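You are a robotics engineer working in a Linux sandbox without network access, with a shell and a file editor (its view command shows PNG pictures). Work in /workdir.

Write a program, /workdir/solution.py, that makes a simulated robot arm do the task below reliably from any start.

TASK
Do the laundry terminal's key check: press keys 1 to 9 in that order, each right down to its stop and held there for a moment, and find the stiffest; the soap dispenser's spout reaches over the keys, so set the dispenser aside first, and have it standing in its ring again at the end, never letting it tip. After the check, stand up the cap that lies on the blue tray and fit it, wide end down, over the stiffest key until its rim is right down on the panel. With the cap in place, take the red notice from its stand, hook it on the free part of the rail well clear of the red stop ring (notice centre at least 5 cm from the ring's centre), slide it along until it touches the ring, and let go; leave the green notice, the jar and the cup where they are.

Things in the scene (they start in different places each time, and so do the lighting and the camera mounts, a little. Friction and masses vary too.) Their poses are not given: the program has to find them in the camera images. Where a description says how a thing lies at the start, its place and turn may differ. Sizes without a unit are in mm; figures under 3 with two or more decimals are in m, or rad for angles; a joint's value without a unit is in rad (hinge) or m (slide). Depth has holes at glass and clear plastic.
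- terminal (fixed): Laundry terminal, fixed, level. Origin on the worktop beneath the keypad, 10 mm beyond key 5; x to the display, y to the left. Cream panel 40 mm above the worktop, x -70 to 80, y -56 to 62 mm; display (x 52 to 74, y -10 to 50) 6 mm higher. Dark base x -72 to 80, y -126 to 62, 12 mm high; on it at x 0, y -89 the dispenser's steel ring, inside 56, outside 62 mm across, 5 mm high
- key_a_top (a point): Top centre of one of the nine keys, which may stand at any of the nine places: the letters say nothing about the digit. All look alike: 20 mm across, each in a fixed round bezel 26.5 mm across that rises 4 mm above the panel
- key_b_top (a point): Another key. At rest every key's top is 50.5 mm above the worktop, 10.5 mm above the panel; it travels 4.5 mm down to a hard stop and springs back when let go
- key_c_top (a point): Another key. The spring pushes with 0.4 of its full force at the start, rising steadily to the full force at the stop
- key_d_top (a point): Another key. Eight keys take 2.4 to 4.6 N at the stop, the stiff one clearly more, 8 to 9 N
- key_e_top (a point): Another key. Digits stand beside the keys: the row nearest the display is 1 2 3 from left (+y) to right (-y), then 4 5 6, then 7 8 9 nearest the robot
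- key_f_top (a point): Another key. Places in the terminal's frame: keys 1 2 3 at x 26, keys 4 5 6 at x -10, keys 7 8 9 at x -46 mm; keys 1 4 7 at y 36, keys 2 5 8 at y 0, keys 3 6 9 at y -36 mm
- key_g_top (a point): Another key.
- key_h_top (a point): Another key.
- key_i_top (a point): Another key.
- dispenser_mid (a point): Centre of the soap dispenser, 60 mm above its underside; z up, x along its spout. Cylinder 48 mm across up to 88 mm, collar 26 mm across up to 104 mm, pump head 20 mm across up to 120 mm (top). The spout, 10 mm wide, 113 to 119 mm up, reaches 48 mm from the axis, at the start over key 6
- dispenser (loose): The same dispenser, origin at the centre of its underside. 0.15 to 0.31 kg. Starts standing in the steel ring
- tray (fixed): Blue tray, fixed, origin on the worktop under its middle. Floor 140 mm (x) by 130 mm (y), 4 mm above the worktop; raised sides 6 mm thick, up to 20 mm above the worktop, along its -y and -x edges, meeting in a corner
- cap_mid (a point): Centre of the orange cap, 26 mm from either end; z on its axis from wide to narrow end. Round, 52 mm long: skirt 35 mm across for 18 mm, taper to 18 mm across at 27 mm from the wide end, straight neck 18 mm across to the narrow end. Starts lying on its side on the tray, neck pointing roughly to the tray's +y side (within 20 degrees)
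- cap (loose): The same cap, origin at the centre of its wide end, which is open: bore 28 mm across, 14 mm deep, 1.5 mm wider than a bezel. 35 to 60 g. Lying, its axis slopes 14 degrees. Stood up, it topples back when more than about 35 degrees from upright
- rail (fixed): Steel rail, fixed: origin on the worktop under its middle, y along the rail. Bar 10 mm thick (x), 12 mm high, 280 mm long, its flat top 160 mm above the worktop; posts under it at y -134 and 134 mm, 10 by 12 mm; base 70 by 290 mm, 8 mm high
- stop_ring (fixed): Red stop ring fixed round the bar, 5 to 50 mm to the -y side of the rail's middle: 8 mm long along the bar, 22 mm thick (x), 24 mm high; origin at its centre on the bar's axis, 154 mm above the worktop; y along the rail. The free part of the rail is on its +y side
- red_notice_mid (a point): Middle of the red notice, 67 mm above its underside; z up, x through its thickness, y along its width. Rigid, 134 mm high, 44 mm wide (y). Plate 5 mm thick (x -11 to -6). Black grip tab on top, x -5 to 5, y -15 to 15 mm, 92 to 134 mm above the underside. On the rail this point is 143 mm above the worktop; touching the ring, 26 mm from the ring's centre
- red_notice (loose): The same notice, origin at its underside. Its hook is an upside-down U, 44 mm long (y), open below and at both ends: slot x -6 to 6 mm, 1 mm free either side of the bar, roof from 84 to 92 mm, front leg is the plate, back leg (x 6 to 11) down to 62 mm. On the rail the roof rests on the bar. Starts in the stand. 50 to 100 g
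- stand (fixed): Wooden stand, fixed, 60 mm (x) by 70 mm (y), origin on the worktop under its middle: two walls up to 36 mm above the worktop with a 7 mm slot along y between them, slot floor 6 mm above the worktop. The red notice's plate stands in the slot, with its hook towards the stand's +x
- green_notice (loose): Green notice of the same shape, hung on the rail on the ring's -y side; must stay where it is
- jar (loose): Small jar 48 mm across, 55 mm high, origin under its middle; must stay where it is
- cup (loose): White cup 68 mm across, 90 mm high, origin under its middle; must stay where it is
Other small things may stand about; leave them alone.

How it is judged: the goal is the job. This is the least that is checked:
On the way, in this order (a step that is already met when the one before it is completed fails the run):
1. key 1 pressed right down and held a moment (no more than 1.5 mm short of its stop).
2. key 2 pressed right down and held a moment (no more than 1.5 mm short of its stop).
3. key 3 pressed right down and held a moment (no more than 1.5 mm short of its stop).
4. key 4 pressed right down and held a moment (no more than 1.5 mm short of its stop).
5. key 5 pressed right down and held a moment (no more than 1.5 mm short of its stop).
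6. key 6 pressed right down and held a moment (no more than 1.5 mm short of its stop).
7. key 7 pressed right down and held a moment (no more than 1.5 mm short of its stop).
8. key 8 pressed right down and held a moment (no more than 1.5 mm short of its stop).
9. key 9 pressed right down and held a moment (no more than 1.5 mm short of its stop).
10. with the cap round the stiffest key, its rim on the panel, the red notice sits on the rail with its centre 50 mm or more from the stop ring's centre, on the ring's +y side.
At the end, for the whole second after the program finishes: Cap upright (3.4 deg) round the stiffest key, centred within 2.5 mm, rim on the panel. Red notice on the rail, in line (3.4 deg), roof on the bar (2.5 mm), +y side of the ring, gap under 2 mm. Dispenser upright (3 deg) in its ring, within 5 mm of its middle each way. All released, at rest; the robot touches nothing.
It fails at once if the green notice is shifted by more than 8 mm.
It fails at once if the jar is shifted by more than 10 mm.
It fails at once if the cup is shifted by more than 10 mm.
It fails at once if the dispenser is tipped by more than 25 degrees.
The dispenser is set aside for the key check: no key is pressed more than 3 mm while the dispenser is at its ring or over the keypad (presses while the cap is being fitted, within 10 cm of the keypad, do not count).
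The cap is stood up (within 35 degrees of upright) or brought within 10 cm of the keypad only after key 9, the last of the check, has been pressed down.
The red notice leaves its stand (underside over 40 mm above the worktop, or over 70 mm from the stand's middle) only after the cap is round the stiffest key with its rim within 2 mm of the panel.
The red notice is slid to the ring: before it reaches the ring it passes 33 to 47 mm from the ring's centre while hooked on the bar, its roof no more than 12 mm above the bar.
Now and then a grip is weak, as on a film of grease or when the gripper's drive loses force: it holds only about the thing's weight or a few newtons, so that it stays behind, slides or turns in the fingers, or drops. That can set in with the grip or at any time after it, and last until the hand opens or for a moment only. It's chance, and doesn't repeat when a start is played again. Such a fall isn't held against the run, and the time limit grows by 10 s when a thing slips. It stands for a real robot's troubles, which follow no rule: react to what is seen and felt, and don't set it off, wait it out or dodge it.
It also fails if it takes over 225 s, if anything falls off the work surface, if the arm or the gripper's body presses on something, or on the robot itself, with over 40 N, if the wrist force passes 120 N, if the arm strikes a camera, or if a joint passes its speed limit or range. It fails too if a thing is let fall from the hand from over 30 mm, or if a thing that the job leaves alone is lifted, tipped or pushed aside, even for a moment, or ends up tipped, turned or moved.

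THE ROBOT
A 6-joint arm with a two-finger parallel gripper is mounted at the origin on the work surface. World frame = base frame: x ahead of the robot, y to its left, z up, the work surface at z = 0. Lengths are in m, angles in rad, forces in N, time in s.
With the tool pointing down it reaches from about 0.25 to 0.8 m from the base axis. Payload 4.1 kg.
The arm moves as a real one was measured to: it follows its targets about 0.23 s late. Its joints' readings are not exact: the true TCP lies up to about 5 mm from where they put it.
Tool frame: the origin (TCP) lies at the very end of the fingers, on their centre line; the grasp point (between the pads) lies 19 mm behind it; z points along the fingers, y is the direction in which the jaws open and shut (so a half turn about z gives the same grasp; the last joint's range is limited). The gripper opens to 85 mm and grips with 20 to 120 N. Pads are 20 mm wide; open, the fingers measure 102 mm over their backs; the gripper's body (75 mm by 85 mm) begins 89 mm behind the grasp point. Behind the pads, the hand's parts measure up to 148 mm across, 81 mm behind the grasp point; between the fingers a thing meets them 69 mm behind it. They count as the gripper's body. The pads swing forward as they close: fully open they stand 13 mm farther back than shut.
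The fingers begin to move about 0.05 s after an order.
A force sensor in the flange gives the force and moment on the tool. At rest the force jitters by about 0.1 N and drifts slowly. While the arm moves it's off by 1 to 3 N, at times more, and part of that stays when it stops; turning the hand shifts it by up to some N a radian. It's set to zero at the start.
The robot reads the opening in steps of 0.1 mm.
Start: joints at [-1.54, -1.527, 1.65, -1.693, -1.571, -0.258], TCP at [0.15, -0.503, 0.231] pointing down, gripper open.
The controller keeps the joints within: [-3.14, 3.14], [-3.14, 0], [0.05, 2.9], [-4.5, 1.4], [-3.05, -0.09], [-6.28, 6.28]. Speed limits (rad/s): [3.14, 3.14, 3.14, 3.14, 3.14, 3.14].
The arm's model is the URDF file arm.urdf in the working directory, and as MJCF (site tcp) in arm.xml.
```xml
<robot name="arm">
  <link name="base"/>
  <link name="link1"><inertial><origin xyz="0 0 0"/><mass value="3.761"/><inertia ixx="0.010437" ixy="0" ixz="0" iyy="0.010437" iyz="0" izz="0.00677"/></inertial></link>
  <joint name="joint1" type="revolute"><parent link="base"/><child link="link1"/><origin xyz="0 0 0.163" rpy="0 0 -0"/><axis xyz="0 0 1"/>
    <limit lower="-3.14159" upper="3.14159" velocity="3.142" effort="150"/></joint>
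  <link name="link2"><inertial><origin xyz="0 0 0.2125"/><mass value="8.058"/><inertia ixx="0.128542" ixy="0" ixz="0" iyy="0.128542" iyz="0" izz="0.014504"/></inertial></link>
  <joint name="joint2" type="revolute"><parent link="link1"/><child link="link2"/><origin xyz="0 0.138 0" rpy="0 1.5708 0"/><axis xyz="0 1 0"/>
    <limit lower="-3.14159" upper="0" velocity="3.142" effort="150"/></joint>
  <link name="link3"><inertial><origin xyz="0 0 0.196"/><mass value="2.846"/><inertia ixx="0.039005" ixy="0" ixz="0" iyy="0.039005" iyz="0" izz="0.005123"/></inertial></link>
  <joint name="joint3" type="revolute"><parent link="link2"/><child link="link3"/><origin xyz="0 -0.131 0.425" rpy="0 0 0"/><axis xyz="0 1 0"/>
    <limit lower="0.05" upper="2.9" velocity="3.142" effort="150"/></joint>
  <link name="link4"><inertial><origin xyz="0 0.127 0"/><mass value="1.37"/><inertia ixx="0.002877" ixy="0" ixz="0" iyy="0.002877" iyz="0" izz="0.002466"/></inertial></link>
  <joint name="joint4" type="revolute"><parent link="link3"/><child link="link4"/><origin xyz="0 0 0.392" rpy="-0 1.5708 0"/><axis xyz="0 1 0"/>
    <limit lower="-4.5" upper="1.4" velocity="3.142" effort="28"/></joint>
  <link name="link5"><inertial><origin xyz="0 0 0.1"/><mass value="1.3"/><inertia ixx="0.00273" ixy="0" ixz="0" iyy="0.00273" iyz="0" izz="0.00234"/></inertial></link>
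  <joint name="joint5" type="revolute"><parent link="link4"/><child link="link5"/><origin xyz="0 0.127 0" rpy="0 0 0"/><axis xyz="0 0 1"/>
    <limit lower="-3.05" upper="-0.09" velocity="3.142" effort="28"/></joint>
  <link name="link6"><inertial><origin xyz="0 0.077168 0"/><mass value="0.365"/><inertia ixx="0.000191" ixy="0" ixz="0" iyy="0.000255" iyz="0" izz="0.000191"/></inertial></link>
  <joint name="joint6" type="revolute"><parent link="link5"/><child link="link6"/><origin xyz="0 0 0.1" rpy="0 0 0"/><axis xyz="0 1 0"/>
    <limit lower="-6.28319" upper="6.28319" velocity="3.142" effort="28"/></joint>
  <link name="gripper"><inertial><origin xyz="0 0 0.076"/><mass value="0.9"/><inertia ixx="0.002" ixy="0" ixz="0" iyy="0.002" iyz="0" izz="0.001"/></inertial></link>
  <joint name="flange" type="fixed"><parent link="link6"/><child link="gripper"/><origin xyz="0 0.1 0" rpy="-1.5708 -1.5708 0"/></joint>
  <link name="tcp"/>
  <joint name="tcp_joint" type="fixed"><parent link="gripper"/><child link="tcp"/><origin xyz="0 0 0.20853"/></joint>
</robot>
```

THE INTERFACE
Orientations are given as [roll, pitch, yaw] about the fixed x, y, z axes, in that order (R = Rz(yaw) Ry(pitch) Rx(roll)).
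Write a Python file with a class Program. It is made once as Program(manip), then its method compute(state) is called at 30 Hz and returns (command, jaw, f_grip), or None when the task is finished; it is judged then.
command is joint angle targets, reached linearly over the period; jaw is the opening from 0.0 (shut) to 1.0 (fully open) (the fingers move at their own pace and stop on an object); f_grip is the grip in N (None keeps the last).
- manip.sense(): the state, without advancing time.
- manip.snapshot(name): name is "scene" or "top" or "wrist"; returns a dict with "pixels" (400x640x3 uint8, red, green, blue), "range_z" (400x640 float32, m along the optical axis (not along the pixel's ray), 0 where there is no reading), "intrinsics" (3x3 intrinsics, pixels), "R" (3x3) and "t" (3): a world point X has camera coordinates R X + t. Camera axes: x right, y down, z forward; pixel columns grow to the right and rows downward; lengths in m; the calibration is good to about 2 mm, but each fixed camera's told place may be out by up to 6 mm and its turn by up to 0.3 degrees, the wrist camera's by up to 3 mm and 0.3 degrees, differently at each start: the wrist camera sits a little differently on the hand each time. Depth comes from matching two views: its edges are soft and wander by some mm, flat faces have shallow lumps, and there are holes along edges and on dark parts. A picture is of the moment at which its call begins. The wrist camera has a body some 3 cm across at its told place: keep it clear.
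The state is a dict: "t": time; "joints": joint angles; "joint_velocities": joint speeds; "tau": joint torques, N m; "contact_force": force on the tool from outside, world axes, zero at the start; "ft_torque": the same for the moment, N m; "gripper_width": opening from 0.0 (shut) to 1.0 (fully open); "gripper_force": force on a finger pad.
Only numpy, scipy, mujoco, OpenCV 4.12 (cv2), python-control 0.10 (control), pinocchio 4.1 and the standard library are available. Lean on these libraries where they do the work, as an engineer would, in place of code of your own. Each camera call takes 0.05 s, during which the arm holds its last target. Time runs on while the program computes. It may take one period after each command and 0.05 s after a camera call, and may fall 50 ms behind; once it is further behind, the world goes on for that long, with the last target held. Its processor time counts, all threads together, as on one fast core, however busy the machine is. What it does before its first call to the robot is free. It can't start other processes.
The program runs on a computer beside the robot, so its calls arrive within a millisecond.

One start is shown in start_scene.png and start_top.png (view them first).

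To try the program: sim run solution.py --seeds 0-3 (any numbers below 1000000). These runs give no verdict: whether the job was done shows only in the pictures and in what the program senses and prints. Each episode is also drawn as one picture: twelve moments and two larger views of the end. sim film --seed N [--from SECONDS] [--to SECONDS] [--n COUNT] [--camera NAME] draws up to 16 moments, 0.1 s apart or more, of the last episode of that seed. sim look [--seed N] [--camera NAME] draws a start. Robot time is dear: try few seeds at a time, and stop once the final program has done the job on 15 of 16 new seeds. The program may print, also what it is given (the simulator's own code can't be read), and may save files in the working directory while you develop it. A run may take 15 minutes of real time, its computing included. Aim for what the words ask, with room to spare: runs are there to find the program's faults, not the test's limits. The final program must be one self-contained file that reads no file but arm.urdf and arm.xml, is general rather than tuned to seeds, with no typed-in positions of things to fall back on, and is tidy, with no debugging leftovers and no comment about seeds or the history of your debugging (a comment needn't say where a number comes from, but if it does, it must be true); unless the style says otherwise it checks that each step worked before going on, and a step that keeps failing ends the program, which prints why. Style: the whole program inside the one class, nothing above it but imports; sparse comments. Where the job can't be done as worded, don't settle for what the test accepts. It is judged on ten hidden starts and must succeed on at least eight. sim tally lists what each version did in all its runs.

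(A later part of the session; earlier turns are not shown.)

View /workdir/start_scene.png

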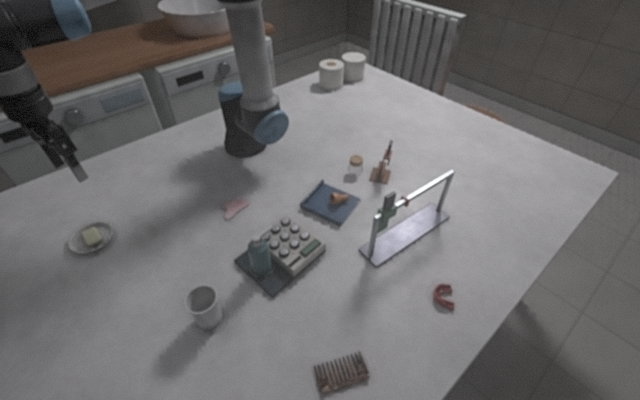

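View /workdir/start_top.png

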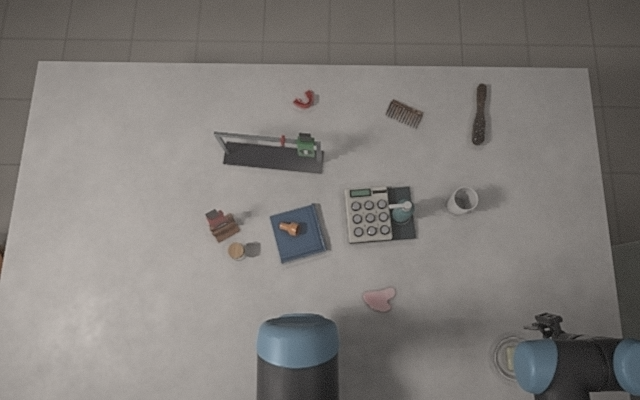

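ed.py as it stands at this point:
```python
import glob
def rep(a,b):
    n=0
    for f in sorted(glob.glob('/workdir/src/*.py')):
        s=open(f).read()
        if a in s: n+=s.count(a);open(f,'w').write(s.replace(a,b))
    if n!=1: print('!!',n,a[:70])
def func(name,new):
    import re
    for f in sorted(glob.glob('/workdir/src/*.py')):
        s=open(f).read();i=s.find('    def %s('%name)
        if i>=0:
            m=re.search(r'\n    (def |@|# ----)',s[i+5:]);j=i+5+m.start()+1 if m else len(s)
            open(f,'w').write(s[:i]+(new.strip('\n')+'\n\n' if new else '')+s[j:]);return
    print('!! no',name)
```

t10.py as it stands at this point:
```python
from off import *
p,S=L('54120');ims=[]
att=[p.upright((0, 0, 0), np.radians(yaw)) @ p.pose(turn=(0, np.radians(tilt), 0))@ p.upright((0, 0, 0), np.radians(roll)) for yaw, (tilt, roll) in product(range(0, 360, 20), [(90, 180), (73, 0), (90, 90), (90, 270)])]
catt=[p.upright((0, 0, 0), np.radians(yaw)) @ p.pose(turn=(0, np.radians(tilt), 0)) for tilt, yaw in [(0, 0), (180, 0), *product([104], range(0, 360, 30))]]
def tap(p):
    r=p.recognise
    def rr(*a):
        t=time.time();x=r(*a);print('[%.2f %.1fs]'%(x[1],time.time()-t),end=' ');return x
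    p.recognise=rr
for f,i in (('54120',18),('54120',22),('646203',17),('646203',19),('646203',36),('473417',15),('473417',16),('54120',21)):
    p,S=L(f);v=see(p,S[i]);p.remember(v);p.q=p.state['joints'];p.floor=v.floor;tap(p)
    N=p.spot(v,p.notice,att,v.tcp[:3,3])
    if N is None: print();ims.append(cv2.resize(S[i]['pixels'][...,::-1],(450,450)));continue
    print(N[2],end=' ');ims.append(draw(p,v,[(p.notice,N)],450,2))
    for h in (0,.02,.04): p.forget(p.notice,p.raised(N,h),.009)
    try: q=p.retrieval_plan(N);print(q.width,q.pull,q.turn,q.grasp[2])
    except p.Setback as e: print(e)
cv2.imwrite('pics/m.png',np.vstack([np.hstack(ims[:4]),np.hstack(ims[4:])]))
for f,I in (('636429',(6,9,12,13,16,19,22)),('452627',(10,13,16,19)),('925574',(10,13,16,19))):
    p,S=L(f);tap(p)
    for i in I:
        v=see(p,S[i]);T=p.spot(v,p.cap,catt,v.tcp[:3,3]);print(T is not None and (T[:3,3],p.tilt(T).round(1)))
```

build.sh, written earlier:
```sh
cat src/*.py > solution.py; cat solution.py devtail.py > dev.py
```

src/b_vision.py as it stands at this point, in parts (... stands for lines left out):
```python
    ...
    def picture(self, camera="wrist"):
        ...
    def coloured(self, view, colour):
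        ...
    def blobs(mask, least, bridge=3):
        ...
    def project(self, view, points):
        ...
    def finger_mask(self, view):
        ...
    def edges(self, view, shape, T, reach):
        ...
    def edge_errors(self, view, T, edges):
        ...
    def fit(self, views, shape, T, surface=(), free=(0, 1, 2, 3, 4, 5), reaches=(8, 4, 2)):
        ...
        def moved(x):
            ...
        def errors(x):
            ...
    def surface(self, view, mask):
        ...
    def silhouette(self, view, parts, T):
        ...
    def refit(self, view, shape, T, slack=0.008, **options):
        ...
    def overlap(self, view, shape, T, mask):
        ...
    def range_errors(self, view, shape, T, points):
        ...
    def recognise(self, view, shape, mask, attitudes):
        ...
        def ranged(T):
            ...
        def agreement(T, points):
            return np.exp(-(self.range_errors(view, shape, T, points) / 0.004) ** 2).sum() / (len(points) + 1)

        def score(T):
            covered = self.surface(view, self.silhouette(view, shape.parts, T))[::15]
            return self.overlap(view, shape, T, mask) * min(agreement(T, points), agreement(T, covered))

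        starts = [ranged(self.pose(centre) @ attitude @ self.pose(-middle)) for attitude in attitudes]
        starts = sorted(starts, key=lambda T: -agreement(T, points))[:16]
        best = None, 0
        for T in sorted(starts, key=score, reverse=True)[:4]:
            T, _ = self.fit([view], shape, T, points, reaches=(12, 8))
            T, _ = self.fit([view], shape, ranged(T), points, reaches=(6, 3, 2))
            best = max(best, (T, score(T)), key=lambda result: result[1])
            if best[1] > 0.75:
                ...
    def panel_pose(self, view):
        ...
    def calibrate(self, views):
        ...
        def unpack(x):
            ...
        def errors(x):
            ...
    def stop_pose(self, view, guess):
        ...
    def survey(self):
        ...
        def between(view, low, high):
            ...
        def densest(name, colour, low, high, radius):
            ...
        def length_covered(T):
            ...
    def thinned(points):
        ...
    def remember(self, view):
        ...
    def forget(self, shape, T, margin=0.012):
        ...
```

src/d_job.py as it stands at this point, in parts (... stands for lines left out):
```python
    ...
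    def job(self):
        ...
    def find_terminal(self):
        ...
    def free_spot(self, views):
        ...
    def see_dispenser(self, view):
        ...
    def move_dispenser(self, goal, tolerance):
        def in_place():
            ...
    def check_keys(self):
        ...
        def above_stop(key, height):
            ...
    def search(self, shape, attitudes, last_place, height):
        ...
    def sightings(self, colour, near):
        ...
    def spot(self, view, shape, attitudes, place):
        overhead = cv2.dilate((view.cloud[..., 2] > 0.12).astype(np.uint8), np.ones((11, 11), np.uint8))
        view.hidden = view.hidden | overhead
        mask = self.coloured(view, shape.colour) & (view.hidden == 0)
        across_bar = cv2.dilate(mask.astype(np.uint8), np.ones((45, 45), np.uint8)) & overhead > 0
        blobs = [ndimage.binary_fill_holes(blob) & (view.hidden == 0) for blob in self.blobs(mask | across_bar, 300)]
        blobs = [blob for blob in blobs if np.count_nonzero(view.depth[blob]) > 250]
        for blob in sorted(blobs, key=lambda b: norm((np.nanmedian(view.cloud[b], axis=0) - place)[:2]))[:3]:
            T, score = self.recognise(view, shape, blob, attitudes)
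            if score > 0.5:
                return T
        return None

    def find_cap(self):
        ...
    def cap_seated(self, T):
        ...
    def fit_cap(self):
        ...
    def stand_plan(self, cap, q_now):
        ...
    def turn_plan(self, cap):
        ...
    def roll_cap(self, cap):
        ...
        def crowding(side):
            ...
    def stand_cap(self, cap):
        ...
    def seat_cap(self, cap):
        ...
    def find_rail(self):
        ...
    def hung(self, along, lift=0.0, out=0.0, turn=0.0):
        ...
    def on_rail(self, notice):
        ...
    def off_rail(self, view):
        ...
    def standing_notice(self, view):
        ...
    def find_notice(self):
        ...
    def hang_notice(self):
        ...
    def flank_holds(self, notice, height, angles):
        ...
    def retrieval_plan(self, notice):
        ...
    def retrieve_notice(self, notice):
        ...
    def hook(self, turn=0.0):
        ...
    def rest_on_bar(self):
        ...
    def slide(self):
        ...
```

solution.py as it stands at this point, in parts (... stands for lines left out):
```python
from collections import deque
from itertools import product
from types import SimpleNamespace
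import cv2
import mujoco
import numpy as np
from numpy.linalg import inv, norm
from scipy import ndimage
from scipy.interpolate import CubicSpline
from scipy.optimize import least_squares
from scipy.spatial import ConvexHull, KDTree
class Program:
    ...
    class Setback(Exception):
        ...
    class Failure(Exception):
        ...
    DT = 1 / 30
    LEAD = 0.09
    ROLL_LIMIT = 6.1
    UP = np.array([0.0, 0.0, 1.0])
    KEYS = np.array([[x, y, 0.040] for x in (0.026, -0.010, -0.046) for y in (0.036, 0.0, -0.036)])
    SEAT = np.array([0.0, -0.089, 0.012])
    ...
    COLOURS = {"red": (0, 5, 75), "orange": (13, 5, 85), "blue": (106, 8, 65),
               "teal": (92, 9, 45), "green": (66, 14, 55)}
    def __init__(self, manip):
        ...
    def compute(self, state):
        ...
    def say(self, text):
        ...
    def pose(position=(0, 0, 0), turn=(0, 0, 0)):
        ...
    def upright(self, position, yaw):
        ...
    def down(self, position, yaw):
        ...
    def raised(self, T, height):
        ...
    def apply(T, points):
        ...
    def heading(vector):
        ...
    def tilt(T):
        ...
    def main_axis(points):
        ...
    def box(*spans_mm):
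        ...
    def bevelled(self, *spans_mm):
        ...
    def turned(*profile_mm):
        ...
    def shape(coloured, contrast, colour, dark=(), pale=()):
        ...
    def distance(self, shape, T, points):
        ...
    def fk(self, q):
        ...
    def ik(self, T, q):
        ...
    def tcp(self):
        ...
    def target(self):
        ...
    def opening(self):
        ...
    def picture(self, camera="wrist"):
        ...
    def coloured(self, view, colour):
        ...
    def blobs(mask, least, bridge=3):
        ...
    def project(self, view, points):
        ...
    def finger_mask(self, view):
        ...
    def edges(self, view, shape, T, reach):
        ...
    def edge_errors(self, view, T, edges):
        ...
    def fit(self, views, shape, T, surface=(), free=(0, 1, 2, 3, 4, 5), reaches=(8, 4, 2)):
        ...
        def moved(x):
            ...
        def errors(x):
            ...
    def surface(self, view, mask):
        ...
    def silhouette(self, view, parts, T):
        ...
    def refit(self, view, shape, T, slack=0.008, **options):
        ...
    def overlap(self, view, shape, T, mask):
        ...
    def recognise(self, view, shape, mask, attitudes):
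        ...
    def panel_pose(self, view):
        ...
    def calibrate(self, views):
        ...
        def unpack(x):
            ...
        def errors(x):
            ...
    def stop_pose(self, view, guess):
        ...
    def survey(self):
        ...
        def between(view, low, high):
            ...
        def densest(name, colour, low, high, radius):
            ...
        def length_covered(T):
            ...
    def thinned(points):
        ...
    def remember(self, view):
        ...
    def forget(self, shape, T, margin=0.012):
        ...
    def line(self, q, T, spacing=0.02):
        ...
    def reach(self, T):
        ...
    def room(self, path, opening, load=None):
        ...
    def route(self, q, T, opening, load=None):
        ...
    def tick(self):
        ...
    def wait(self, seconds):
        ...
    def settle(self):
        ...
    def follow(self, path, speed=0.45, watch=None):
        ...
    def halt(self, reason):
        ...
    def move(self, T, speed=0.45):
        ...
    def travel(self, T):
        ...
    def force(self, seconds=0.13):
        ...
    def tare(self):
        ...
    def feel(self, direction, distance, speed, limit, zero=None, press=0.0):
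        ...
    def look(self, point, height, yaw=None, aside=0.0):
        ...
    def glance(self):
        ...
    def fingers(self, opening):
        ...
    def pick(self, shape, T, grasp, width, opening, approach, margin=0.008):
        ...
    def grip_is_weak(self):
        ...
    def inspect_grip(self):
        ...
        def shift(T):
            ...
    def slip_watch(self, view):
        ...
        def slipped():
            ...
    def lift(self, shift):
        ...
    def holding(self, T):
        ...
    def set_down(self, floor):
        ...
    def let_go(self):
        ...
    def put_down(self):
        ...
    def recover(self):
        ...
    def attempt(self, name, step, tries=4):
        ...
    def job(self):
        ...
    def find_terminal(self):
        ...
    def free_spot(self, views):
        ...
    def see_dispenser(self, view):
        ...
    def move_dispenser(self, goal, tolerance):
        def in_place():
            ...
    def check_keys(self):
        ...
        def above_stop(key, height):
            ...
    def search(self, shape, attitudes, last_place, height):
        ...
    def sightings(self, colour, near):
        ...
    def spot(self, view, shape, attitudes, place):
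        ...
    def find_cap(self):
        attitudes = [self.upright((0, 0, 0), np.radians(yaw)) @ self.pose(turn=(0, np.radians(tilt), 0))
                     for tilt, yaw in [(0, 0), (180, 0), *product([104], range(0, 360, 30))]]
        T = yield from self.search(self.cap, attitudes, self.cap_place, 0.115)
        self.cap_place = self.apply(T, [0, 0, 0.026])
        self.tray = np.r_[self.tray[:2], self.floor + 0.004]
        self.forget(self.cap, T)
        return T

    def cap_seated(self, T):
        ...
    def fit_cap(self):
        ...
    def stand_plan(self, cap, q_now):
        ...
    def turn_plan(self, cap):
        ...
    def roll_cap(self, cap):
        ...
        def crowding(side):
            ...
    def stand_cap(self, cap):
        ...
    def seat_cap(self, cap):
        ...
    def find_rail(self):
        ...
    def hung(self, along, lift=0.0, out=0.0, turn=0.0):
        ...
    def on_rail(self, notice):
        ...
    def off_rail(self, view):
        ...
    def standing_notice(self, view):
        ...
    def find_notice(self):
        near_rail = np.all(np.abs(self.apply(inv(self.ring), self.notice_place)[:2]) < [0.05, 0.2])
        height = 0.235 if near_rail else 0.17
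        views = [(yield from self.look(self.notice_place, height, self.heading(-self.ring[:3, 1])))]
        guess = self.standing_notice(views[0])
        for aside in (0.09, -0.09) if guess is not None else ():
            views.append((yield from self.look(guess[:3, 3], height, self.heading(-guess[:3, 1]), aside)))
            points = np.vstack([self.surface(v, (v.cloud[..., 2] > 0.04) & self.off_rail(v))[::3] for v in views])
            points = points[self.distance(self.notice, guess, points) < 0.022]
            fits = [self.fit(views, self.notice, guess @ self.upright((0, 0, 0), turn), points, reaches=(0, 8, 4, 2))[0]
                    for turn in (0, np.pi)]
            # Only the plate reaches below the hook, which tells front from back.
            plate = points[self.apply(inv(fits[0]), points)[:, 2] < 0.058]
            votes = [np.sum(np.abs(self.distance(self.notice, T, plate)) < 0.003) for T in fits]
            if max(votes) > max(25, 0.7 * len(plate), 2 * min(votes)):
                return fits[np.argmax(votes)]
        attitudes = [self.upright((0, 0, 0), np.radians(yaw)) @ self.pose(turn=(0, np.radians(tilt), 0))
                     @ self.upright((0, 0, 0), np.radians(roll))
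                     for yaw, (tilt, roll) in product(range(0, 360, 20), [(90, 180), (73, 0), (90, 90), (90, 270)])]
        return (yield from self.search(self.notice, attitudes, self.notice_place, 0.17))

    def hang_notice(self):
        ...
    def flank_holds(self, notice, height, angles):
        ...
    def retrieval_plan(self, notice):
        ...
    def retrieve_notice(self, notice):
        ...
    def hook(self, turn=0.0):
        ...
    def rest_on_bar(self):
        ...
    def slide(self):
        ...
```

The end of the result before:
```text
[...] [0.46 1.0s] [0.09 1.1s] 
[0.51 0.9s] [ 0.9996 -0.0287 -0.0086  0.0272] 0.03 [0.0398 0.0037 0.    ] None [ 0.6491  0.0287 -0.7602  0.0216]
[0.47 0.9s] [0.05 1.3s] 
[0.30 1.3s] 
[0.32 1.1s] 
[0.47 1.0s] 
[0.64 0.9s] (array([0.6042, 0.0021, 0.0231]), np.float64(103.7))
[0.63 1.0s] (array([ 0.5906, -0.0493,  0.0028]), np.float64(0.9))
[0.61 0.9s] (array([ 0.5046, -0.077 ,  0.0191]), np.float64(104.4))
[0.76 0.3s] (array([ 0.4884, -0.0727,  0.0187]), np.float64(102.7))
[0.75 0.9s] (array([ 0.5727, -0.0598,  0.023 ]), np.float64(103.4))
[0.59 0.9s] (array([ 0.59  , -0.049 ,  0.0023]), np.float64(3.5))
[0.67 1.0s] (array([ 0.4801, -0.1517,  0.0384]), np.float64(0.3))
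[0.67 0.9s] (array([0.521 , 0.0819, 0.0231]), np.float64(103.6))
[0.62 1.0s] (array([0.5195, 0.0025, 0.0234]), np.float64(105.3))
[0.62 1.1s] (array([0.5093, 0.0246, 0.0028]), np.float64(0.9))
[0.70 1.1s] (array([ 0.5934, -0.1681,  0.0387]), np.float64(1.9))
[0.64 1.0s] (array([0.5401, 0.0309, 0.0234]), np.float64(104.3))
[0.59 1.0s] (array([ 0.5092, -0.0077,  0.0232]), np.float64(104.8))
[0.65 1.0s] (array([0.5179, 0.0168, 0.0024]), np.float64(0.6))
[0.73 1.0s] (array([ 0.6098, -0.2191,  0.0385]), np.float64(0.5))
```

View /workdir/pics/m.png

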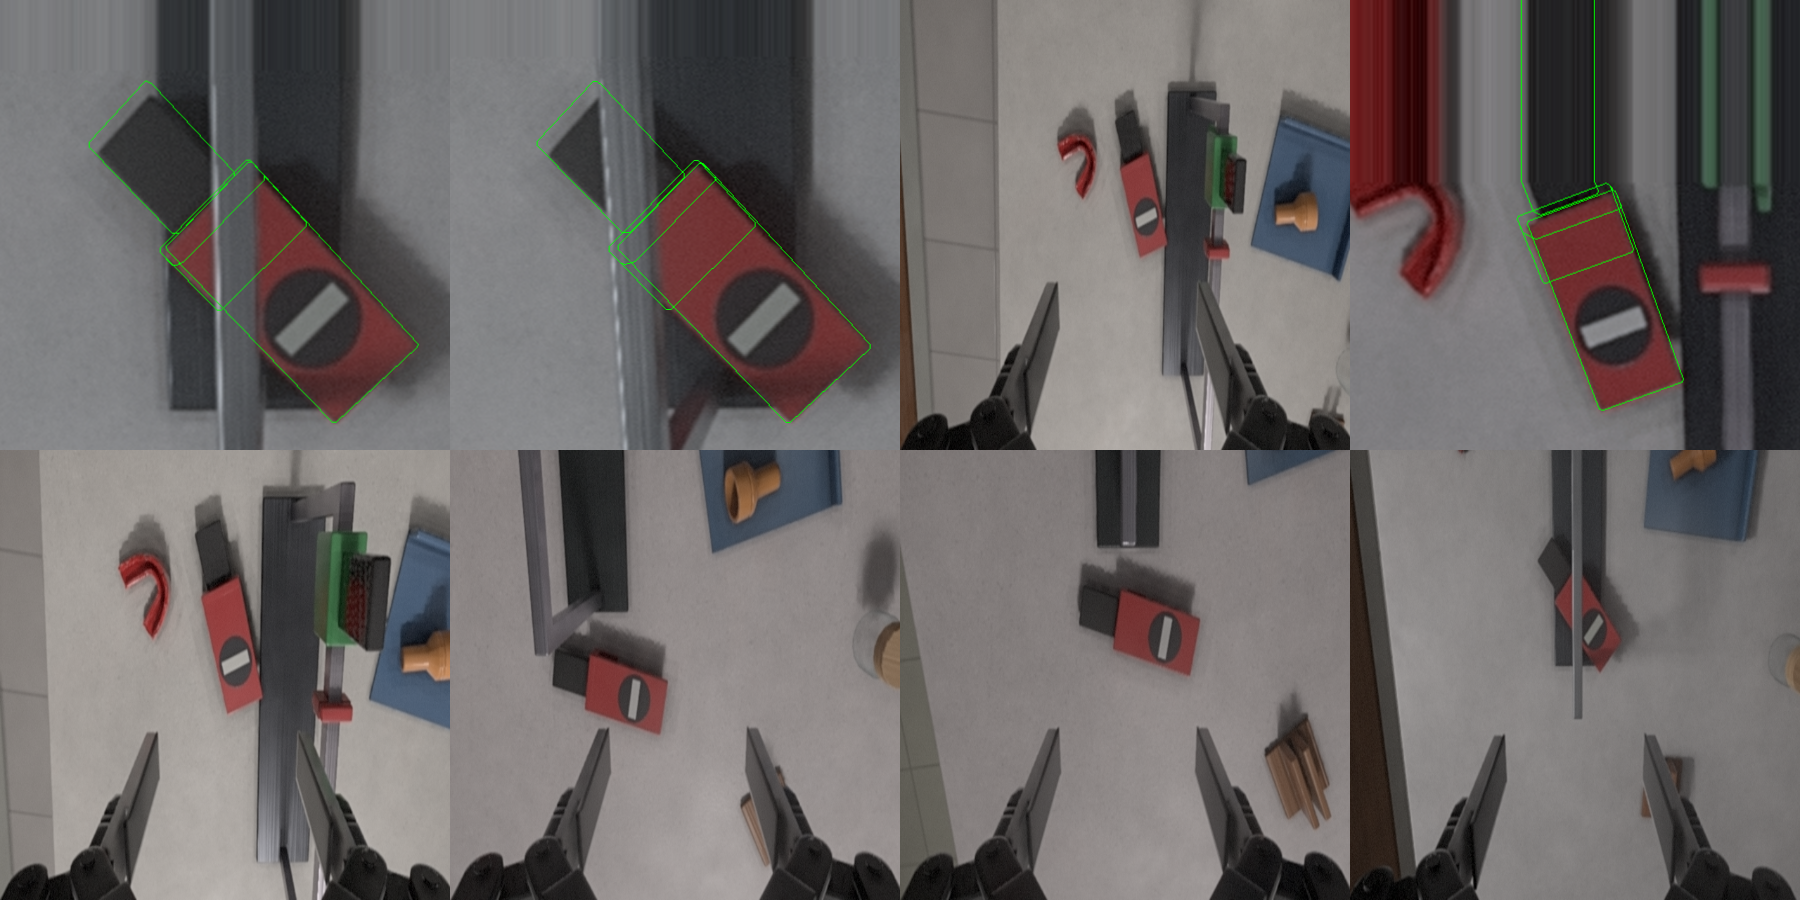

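```bash
cd /workdir; python - <<'E'
from ed import *
rep('''self.pose(turn=(0, np.radians(tilt), 0))
                     @ self.upright((0, 0, 0), np.radians(roll))
                     for yaw, (tilt, roll) in product(range(0, 360, 20), [(90, 180), (73, 0), (90, 90), (90, 270)])]''','''self.pose(turn=(0, np.pi / 2, 0))
                     @ self.upright((0, 0, 0), np.radians(roll))
                     for yaw, roll in product(range(0, 360, 20), range(0, 360, 90))]''')
rep("/ 0.004) ** 2).sum()","/ 0.005) ** 2).sum()")
rep("best[1] > 0.75","best[1] > 0.68")
rep("score > 0.5:\n                return T","score > 0.45:\n                return T")
E
sed -i 's/(73, 0)/(90, 0)/' t10.py; OMP_NUM_THREADS=1 python t10.py
```

```text
[0.88 0.4s] [-0.9997 -0.0207 -0.0112  0.0179] the fallen notice is out of reach
[0.88 0.3s] [-0.9998  0.0186 -0.0035  0.0178] the fallen notice is out of reach
[0.88 0.3s] [-1.     -0.0005 -0.0071  0.0107] 0.03 [0.0398 0.0037 0.    ] None [ 0.429  -0.0005 -0.9033  0.005 ]
[0.89 0.3s] [-0.9993  0.0351 -0.0098  0.0102] 0.03 [0.0398 0.0037 0.    ] None [ 0.6499  0.0351 -0.7592  0.007 ]
[0.91 0.3s] [-1.     -0.007  -0.0051  0.01  ] 0.03 [0. 0. 0.] 0 [ 0.4272 -0.007  -0.9041  0.0046]
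[0.65 0.8s] [-0.9997 -0.0218 -0.0089  0.0096] 0.044 [-0.0796  0.0084 -0.    ] None [-0.4144 -0.0218 -0.9098  0.0042]
[0.66 0.9s] [-1.      0.0068  0.0041  0.0091] 0.044 [-0.0796  0.0084 -0.    ] None [-0.71    0.0068 -0.7042  0.0071]
[0.86 0.4s] [-0.9999  0.0089 -0.0067  0.018 ] the fallen notice is out of reach
[0.67 1.0s] (array([0.6042, 0.0021, 0.0231]), np.float64(103.7))
[0.67 1.0s] (array([ 0.5906, -0.0493,  0.0028]), np.float64(0.9))
[0.64 0.9s] (array([ 0.5046, -0.077 ,  0.0191]), np.float64(104.4))
[0.78 0.3s] (array([ 0.4884, -0.0727,  0.0187]), np.float64(102.7))
[0.74 0.3s] (array([ 0.5729, -0.0602,  0.023 ]), np.float64(103.4))
[0.63 0.8s] (array([ 0.59  , -0.049 ,  0.0023]), np.float64(3.5))
[0.71 0.3s] (array([ 0.4801, -0.1517,  0.0384]), np.float64(0.3))
[0.70 0.3s] (array([0.521 , 0.0819, 0.0231]), np.float64(103.6))
[0.65 0.9s] (array([0.5195, 0.0025, 0.0234]), np.float64(105.3))
[0.65 0.9s] (array([0.5093, 0.0246, 0.0028]), np.float64(0.9))
[0.74 0.3s] (array([ 0.5934, -0.1681,  0.0387]), np.float64(1.9))
[0.66 1.0s] (array([0.5401, 0.0309, 0.0234]), np.float64(104.3))
[0.61 1.0s] (array([ 0.5092, -0.0077,  0.0232]), np.float64(104.8))
[0.69 0.3s] (array([0.5179, 0.0168, 0.0024]), np.float64(0.6))
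[0.76 0.3s] (array([ 0.6098, -0.2191,  0.0385]), np.float64(0.5))
```

```bash
cd /workdir; python - <<'E'
from ed import *
rep('''            if max(votes) > max(25, 0.7 * len(plate), 2 * min(votes)):
                return fits[np.argmax(votes)]
''','''            T = fits[np.argmax(votes)]
            if self.overlap(views[-1], self.notice, T, self.coloured(views[-1], "red") & (views[-1].cloud[..., 2] > 0.04)) < 0.2:
                break
            if max(votes) > max(25, 0.7 * len(plate), 2 * min(votes)):
                return T
''')
E
sh build.sh; (cat dev.py; echo "PLAN={54120:('note','hook/travel',20,.0014),646203:('note','hook/travel',26,.0026),473417:('note','hook/travel',28,-.0011),636429:('note','hook/move',14,.0021)}"; cat inj.py) > devi.py;  time sim run devi.py --seeds 0,1,3,4 > out.txt; grep -v 'score 0.[0-2]' out.txt
```

```text
seed 0: ran (45.58 s, 0.49 s of it while the program computed)
  peaks (forces smoothed over 0.04 s; joint_speed as a share of its limit): {'wrist_N': 21.24, 'joint_speed': 0.66}
  printed:
    [  6.8 s] #5 mount [ 1.1 -2.5  0.3] r[-0.4  0.1  0. ] term [ 482.1 -189.4    0.9] r[  0.1   0.1 -12.8]
    [ 10.2 s] #6 ring [585.4 220.  151.8] r[0.  0.  7.8]
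    [ 11.3 s] #7 ring [585.2 219.8 152. ] r[0.  0.  8.5]
    [ 14.0 s] #9 on_rail? [-183.6   35.8  -70.9] r[  0.5   3.5 -20.6]
    [ 17.4 s] #10 grip d [  0.1  -0.  -14.3] r[-0.5  0.   0. ] w 9.9 f 2
    [ 17.4 s] #10 hanging the notice: the grip does not hold
    [ 18.9 s] #10 feel False 8.1 of 8.1
    [ 21.8 s] #12 on_rail? [-184.   36.  -71.] r[  0.6   3.6 -20.2]
    [ 25.2 s] #13 grip d [0.2 1.2 0.5] r[0. 0. 0.] w 7.6 f 50
    [ 25.8 s] #13 on_rail? [-184.   36.  -71.] r[  0.6   3.6 -20.2]
    [ 27.5 s] #14 grip d [ 0.3 -0.   0.1] r[0. 0. 0.] w 7.6 f 50
    [ 28.9 s] #14 feel False 15.9 of 16.0
    [ 30.6 s] #14 feel False 7.1 of 7.0
    [ 30.8 s] #14 INJECT DROP
    [ 31.2 s] #14 hanging the notice: it ran into something
    [ 32.5 s] #14 feel True 0.4 of 83.7
    [ 34.8 s] #16 on_rail? [-0.7 47.9 -1.1] r[0.4 0.2 0.8]
    [ 39.3 s] #16 feel True 2.8 of 7.0
    [ 39.4 s] #17 grip d [0.5 1.1 1. ] r[0. 0. 0.] w 7.6 f 50
    [ 39.4 s] #17 on_rail? [ 0.6 50.1  0.2] r[ 0. -0.  0.]
    [ 42.9 s] #17 feel True 3.9 of 9.0
    [ 44.2 s] #18 on_rail? [ 0.1 -1.1 -0.3] r[-0.   0.2  0.1]
    [ 44.2 s] #18 done
    data/r_636429.pkl 19 snaps; wall 146 in snaps 15 compute 1.4
seed 1: ran (63.24 s, 0.92 s of it while the program computed)
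  peaks (forces smoothed over 0.04 s; joint_speed as a share of its limit): {'wrist_N': 17.77, 'joint_speed': 0.66}
  printed:
    [  6.9 s] #5 mount [0.8 0.4 0.1] r[-0.1  0.   0. ] term [ 568.6 -180.8    0.3] r[ 0.1  0.  10.8]
    [ 10.4 s] #6 ring [666.5  73.1 152.1] r[ 0.   0.  -1.5]
    [ 11.4 s] #7 ring [666.6  73.  152.3] r[ 0.   0.  -1.3]
    [ 14.2 s] #9 on_rail? [-137.3  275.4  -70.9] r[ 0.1  3.2 -4.3]
    [ 17.6 s] #10 grip d [0.2 1.1 0.3] r[0. 0. 0.] w 7.6 f 50
    [ 18.3 s] #10 on_rail? [-137.3  275.4  -70.9] r[ 0.1  3.2 -4.3]
    [ 18.9 s] #10 INJECT DROP
    [ 19.4 s] #10 hanging the notice: it slipped out of the fingers
    [ 21.6 s] #12 recog [613.2 343.2   5.5] tilt 86.5 hd -76 score 0.90
    [ 28.6 s] #12 feel False 6.5 of 6.5
    [ 32.4 s] #14 recog [525.9 342.5   9.9] tilt 90.1 hd -73 score 0.88
    [ 41.0 s] #15 grip d [ 0.4 -0.   0.4] r[0. 0. 0.] w 26.2 f 50
    [ 42.4 s] #15 feel False 15.9 of 16.0
    [ 44.2 s] #15 feel False 7.3 of 7.0
    [ 46.6 s] #15 feel True 1.8 of 7.0
    [ 47.4 s] #16 grip d [-4.  -0.1  0. ] r[0.  1.9 0. ] w 26.2 f 51
    [ 47.4 s] #16 on_rail? [-4.2 49.2  1.3] r[0.  1.9 0. ]
    [ 51.7 s] #18 on_rail? [-1.5 48.1  0.1] r[-0.  -0.2 -0.4]
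    [ 56.3 s] #18 feel True 1.7 of 7.0
    [ 57.1 s] #19 grip d [-0.4  1.  -0.2] r[0. 0. 0.] w 7.5 f 50
    [ 57.1 s] #19 on_rail? [-1.  50.   0.1] r[-0.   0.1  0. ]
    [ 60.6 s] #19 feel True 4.0 of 9.0
    [ 61.9 s] #20 on_rail? [ 1.  -0.4  0.1] r[-0.  -0.9  0.4]
    [ 61.9 s] #20 done
    data/r_54120.pkl 21 snaps; wall 178 in snaps 17 compute 1.9
seed 3: ran (51.73 s, 0.56 s of it while the program computed)
  peaks (forces smoothed over 0.04 s; joint_speed as a share of its limit): {'wrist_N': 5.69, 'joint_speed': 0.66}
  printed:
    [  7.0 s] #5 mount [-0.6 -1.8  0.2] r[-0.3  0.1  0. ] term [ 576.6 -225.5    1.4] r[0.1 0.  1.4]
    [ 10.4 s] #6 ring [663.6  42.7 151.9] r[0.  0.  5.9]
    [ 11.2 s] #7 ring [663.9  40.9 152.2] r[0.  0.  5.3]
    [ 11.9 s] #8 ring [663.9  41.1 152.1] r[0.  0.  5.4]
    [ 15.0 s] #10 on_rail? [-245.9  254.   -70.5] r[  0.3   3.2 -11.5]
    [ 18.4 s] #11 grip d [0.2 0.8 0. ] r[0. 0. 0.] w 7.6 f 50
    [ 19.0 s] #11 on_rail? [-245.9  254.   -70.5] r[  0.3   3.2 -11.5]
    [ 19.9 s] #11 INJECT DROP
    [ 20.4 s] #11 hanging the notice: it slipped out of the fingers
    [ 22.5 s] #13 recog [478.7 223.8  10.2] tilt 90.6 hd -57 score 0.91
    [ 32.0 s] #14 grip d [ 0.6 -0.3 -0.6] r[0. 0. 0.] w 26.2 f 50
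    [ 33.4 s] #14 feel False 15.9 of 16.0
    [ 35.2 s] #14 feel False 7.1 of 7.0
    [ 37.2 s] #14 feel True 2.6 of 7.0
    [ 37.3 s] #15 grip d [-0.5  0.2  0. ] r[0. 0. 0.] w 26.2 f 50
    [ 37.3 s] #15 on_rail? [-0.5 49.2  0.4] r[-0. -0.  0.]
    [ 41.5 s] #17 on_rail? [ 0.  47.1 -0.4] r[-0.5 -0.5 -1.8]
    [ 45.8 s] #17 feel True 2.1 of 7.0
    [ 46.0 s] #18 grip d [0.1 4.  0.9] r[2.2 0.  0. ] w 7.6 f 50
    [ 46.0 s] #18 on_rail? [ 0.2 53.   0.8] r[ 2.2 -0.  -0. ]
    [ 49.1 s] #18 feel True 1.2 of 9.0
    [ 50.4 s] #19 on_rail? [ 0.3 -1.1 -0.1] r[ 0.   0.2 -1.1]
    [ 50.4 s] #19 done
    data/r_646203.pkl 20 snaps; wall 135 in snaps 16 compute 1.5
seed 4: ran (61.95 s, 0.43 s of it while the program computed)
  peaks (forces smoothed over 0.04 s; joint_speed as a share of its limit): {'wrist_N': 9.01, 'joint_speed': 0.66}
  printed:
    [  6.7 s] #5 mount [-0.9 -1.6  0.2] r[-0.1  0.1  0. ] term [ 456.4 -271.8   -2.3] r[  0.2  -0.  -11.1]
    [ 10.2 s] #6 ring [678.   39.9 152.1] r[ 0.   0.  -6.2]
    [ 11.2 s] #7 ring [677.7  40.2 152.2] r[ 0.  0. -6.]
    [ 14.4 s] #9 on_rail? [-214.8  307.3  -71.1] r[-0.3  3.4 32.1]
    [ 17.9 s] #10 grip d [0.2 0.5 0.2] r[0. 0. 0.] w 7.6 f 50
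    [ 18.5 s] #10 on_rail? [-214.8  307.3  -71.1] r[-0.3  3.4 32.1]
    [ 19.4 s] #10 INJECT DROP
    [ 19.9 s] #10 hanging the notice: it slipped out of the fingers
    [ 22.2 s] #12 recog [588.9 264.2   7.9] tilt 88.0 hd -51 score 0.90
    [ 29.0 s] #12 feel False 6.2 of 6.2
    [ 32.5 s] #14 recog [509.3 274.6   9.5] tilt 90.1 hd -52 score 0.91
    [ 41.0 s] #15 grip d [ 0.4 -0.2 -1.3] r[0. 0. 0.] w 26.2 f 50
    [ 42.5 s] #15 feel False 15.9 of 16.0
    [ 44.2 s] #15 feel False 7.1 of 7.0
    [ 46.2 s] #15 feel True 2.8 of 7.0
    [ 47.0 s] #16 grip d [-2.3  0.1  0.1] r[0.  1.4 0. ] w 26.2 f 50
    [ 47.0 s] #16 on_rail? [-2.4 49.2  0.3] r[0.  1.4 0. ]
    [ 51.1 s] #18 on_rail? [-0.3 47.  -0.7] r[-0.8 -0.3 -3.8]
    [ 55.6 s] #18 feel True 2.3 of 7.0
    [ 55.8 s] #19 grip d [0.8 1.1 0.4] r[0. 0. 0.] w 7.6 f 50
    [ 55.8 s] #19 on_rail? [ 0.9 50.   0.1] r[ 0. -0. -0.]
    [ 59.3 s] #19 feel True 4.2 of 9.0
    [ 60.6 s] #20 on_rail? [ 0.3 -0.7 -0.1] r[-0.   0.2 -0.7]
    [ 60.6 s] #20 done
    data/r_473417.pkl 21 snaps; wall 175 in snaps 14 compute 1.4
seed 0 drawn, picture: /workdir/pics/film_30_0.png
seed 1 drawn, picture: /workdir/pics/film_30_1.png
seed 3 drawn, picture: /workdir/pics/film_30_3.png
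seed 4 drawn, picture: /workdir/pics/film_30_4.png
4 run

real	3m9.069s
user	0m0.094s
sys	0m0.008s
```

```bash
cd /workdir; cat > inj2.py <<'E'

Dev=Program
class Program(Dev):
    def job(s):
        yield from s.attempt("finding the terminal", s.find_terminal, 3)
        s.d={54120:.018,646203:.036,473417:.052,636429:.075}[int(abs(s.snaps[0]['t'][0])*1e7)]
        yield from s.attempt("aside", lambda: s.move_dispenser(s.parking, 0.015))
        s.say('done')
    on=0
    def compute(s,st):
        r=Dev.compute(s,st)
        if r and s.on==0 and s.held and norm((s.tcp[:3,3]-s.apply(s.terminal,s.SEAT))[:2])>s.d: s.on=1;s.say('INJECT')
        if r and s.on==1:
            if r[1]>0: s.on=2
            else: return r[0],.0482/.085,r[2]
        return r
E
cat dev.py inj2.py > devi.py;  time sim run devi.py --seeds 0,1,3,4 > out.txt; cat out.txt
```

```text
seed 0: ran (26.92 s, 0.2 s of it while the program computed)
  peaks (forces smoothed over 0.04 s; joint_speed as a share of its limit): {'wrist_N': 11.93, 'joint_speed': 0.65}
  printed:
    [  6.8 s] #5 mount [ 1.1 -2.5  0.3] r[-0.4  0.1  0. ] term [ 482.1 -189.4    0.9] r[  0.1   0.1 -12.8]
    [  7.9 s] #6 bottle [ -0.1 -87.   11.6] r[-0.1  0.  87.1]
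    [ 10.9 s] #7 grip d [-1.2  0.6 -0.9] r[0. 0. 0.] w 44.7 f 61
    [ 12.7 s] #7 INJECT
    [ 12.9 s] #7 aside: it slides in the fingers
    [ 15.8 s] #7 feel False 22.7 of 22.8
    [ 17.6 s] #8 bottle [ -26.6 -169.9   -0.3] r[-0.1  0.  81.9]
    [ 21.1 s] #9 grip d [-1.8  0.6 -0.8] r[0. 0. 0.] w 44.7 f 61
    [ 22.1 s] #10 grip d [ 0.1 -0.1  0.1] r[0. 0. 0.] w 44.7 f 61
    [ 24.2 s] #10 feel True 3.2 of 6.0
    [ 25.5 s] #11 bottle [ -38.8 -203.4   -0. ] r[-0.1  0.  89.2]
    [ 25.5 s] #11 done
    data/r_636429.pkl 12 snaps; wall 79 in snaps 16 compute 1.2
seed 1: ran (18.9 s, 0.25 s of it while the program computed)
  peaks (forces smoothed over 0.04 s; joint_speed as a share of its limit): {'wrist_N': 8.13, 'joint_speed': 0.66}
  printed:
    [  6.9 s] #5 mount [0.8 0.4 0.1] r[-0.1  0.   0. ] term [ 568.6 -180.8    0.3] r[ 0.1  0.  10.8]
    [  8.1 s] #6 bottle [  0.1 -86.8  11.6] r[-0.1  0.  94.1]
    [ 11.1 s] #7 grip d [-1.5  0.4 -0.8] r[0. 0. 0.] w 44.7 f 61
    [ 11.8 s] #7 INJECT
    [ 11.9 s] #7 aside: it slides in the fingers
    [ 15.4 s] #7 feel False 29.5 of 29.5
    [ 17.2 s] #8 aside: the dispenser is not in sight
    [ 17.4 s] #9 aside: the dispenser is not in sight
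    [ 17.6 s] #10 aside: the dispenser is not in sight
    [ 17.6 s] #10 stopped: aside failed 4 times
    data/r_54120.pkl 11 snaps; wall 51 in snaps 11 compute 0.9
seed 3: ran (27.66 s, 0.34 s of it while the program computed)
  peaks (forces smoothed over 0.04 s; joint_speed as a share of its limit): {'wrist_N': 9.27, 'joint_speed': 0.64}
  printed:
    [  7.0 s] #5 mount [-0.6 -1.8  0.2] r[-0.3  0.1  0. ] term [ 576.6 -225.5    1.4] r[0.1 0.  1.4]
    [  8.1 s] #6 bottle [  1.1 -88.7  11.6] r[-0.1  0.1 93.5]
    [ 11.2 s] #7 grip d [-0.7  0.5 -0.6] r[0. 0. 0.] w 44.7 f 61
    [ 12.2 s] #7 INJECT
    [ 12.4 s] #7 aside: it slides in the fingers
    [ 16.0 s] #7 feel False 30.7 of 30.9
    [ 17.7 s] #8 bottle [ -42.2 -120.8   11.9] r[-0.1  0.1 97.7]
    [ 20.8 s] #9 grip d [-0.5  0.7 -1. ] r[0. 0. 0.] w 44.7 f 61
    [ 23.0 s] #10 grip d [-0.3  0.2  0.2] r[0. 0. 0.] w 44.7 f 61
    [ 25.0 s] #10 feel True 3.0 of 6.0
    [ 26.2 s] #11 bottle [-118.5 -158.3    0.1] r[-0.1  0.1 89. ]
    [ 26.2 s] #11 done
    data/r_646203.pkl 12 snaps; wall 78 in snaps 16 compute 1.4
seed 4: ran (19.26 s, 0.23 s of it while the program computed)
  peaks (forces smoothed over 0.04 s; joint_speed as a share of its limit): {'wrist_N': 9.48, 'joint_speed': 0.65}
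  printed:
    [  6.7 s] #5 mount [-0.9 -1.6  0.2] r[-0.1  0.1  0. ] term [ 456.4 -271.8   -2.3] r[  0.2  -0.  -11.1]
    [  7.8 s] #6 bottle [  3.2 -86.9  11.6] r[-0.1  0.1 93.7]
    [ 10.9 s] #7 grip d [-0.9  0.5 -0.5] r[0. 0. 0.] w 44.9 f 62
    [ 12.3 s] #7 INJECT
    [ 12.5 s] #7 aside: it slides in the fingers
    [ 15.8 s] #7 feel False 27.3 of 27.3
    [ 17.5 s] #8 aside: the dispenser is not in sight
    [ 17.7 s] #9 aside: the dispenser is not in sight
    [ 17.9 s] #10 aside: the dispenser is not in sight
    [ 17.9 s] #10 stopped: aside failed 4 times
    data/r_473417.pkl 11 snaps; wall 51 in snaps 14 compute 1.0
seed 0 drawn, picture: /workdir/pics/film_34_0.png
seed 1 drawn, picture: /workdir/pics/film_34_1.png
seed 3 drawn, picture: /workdir/pics/film_34_3.png
seed 4 drawn, picture: /workdir/pics/film_34_4.png
4 run

real	1m27.680s
user	0m0.043s
sys	0m0.021s
```

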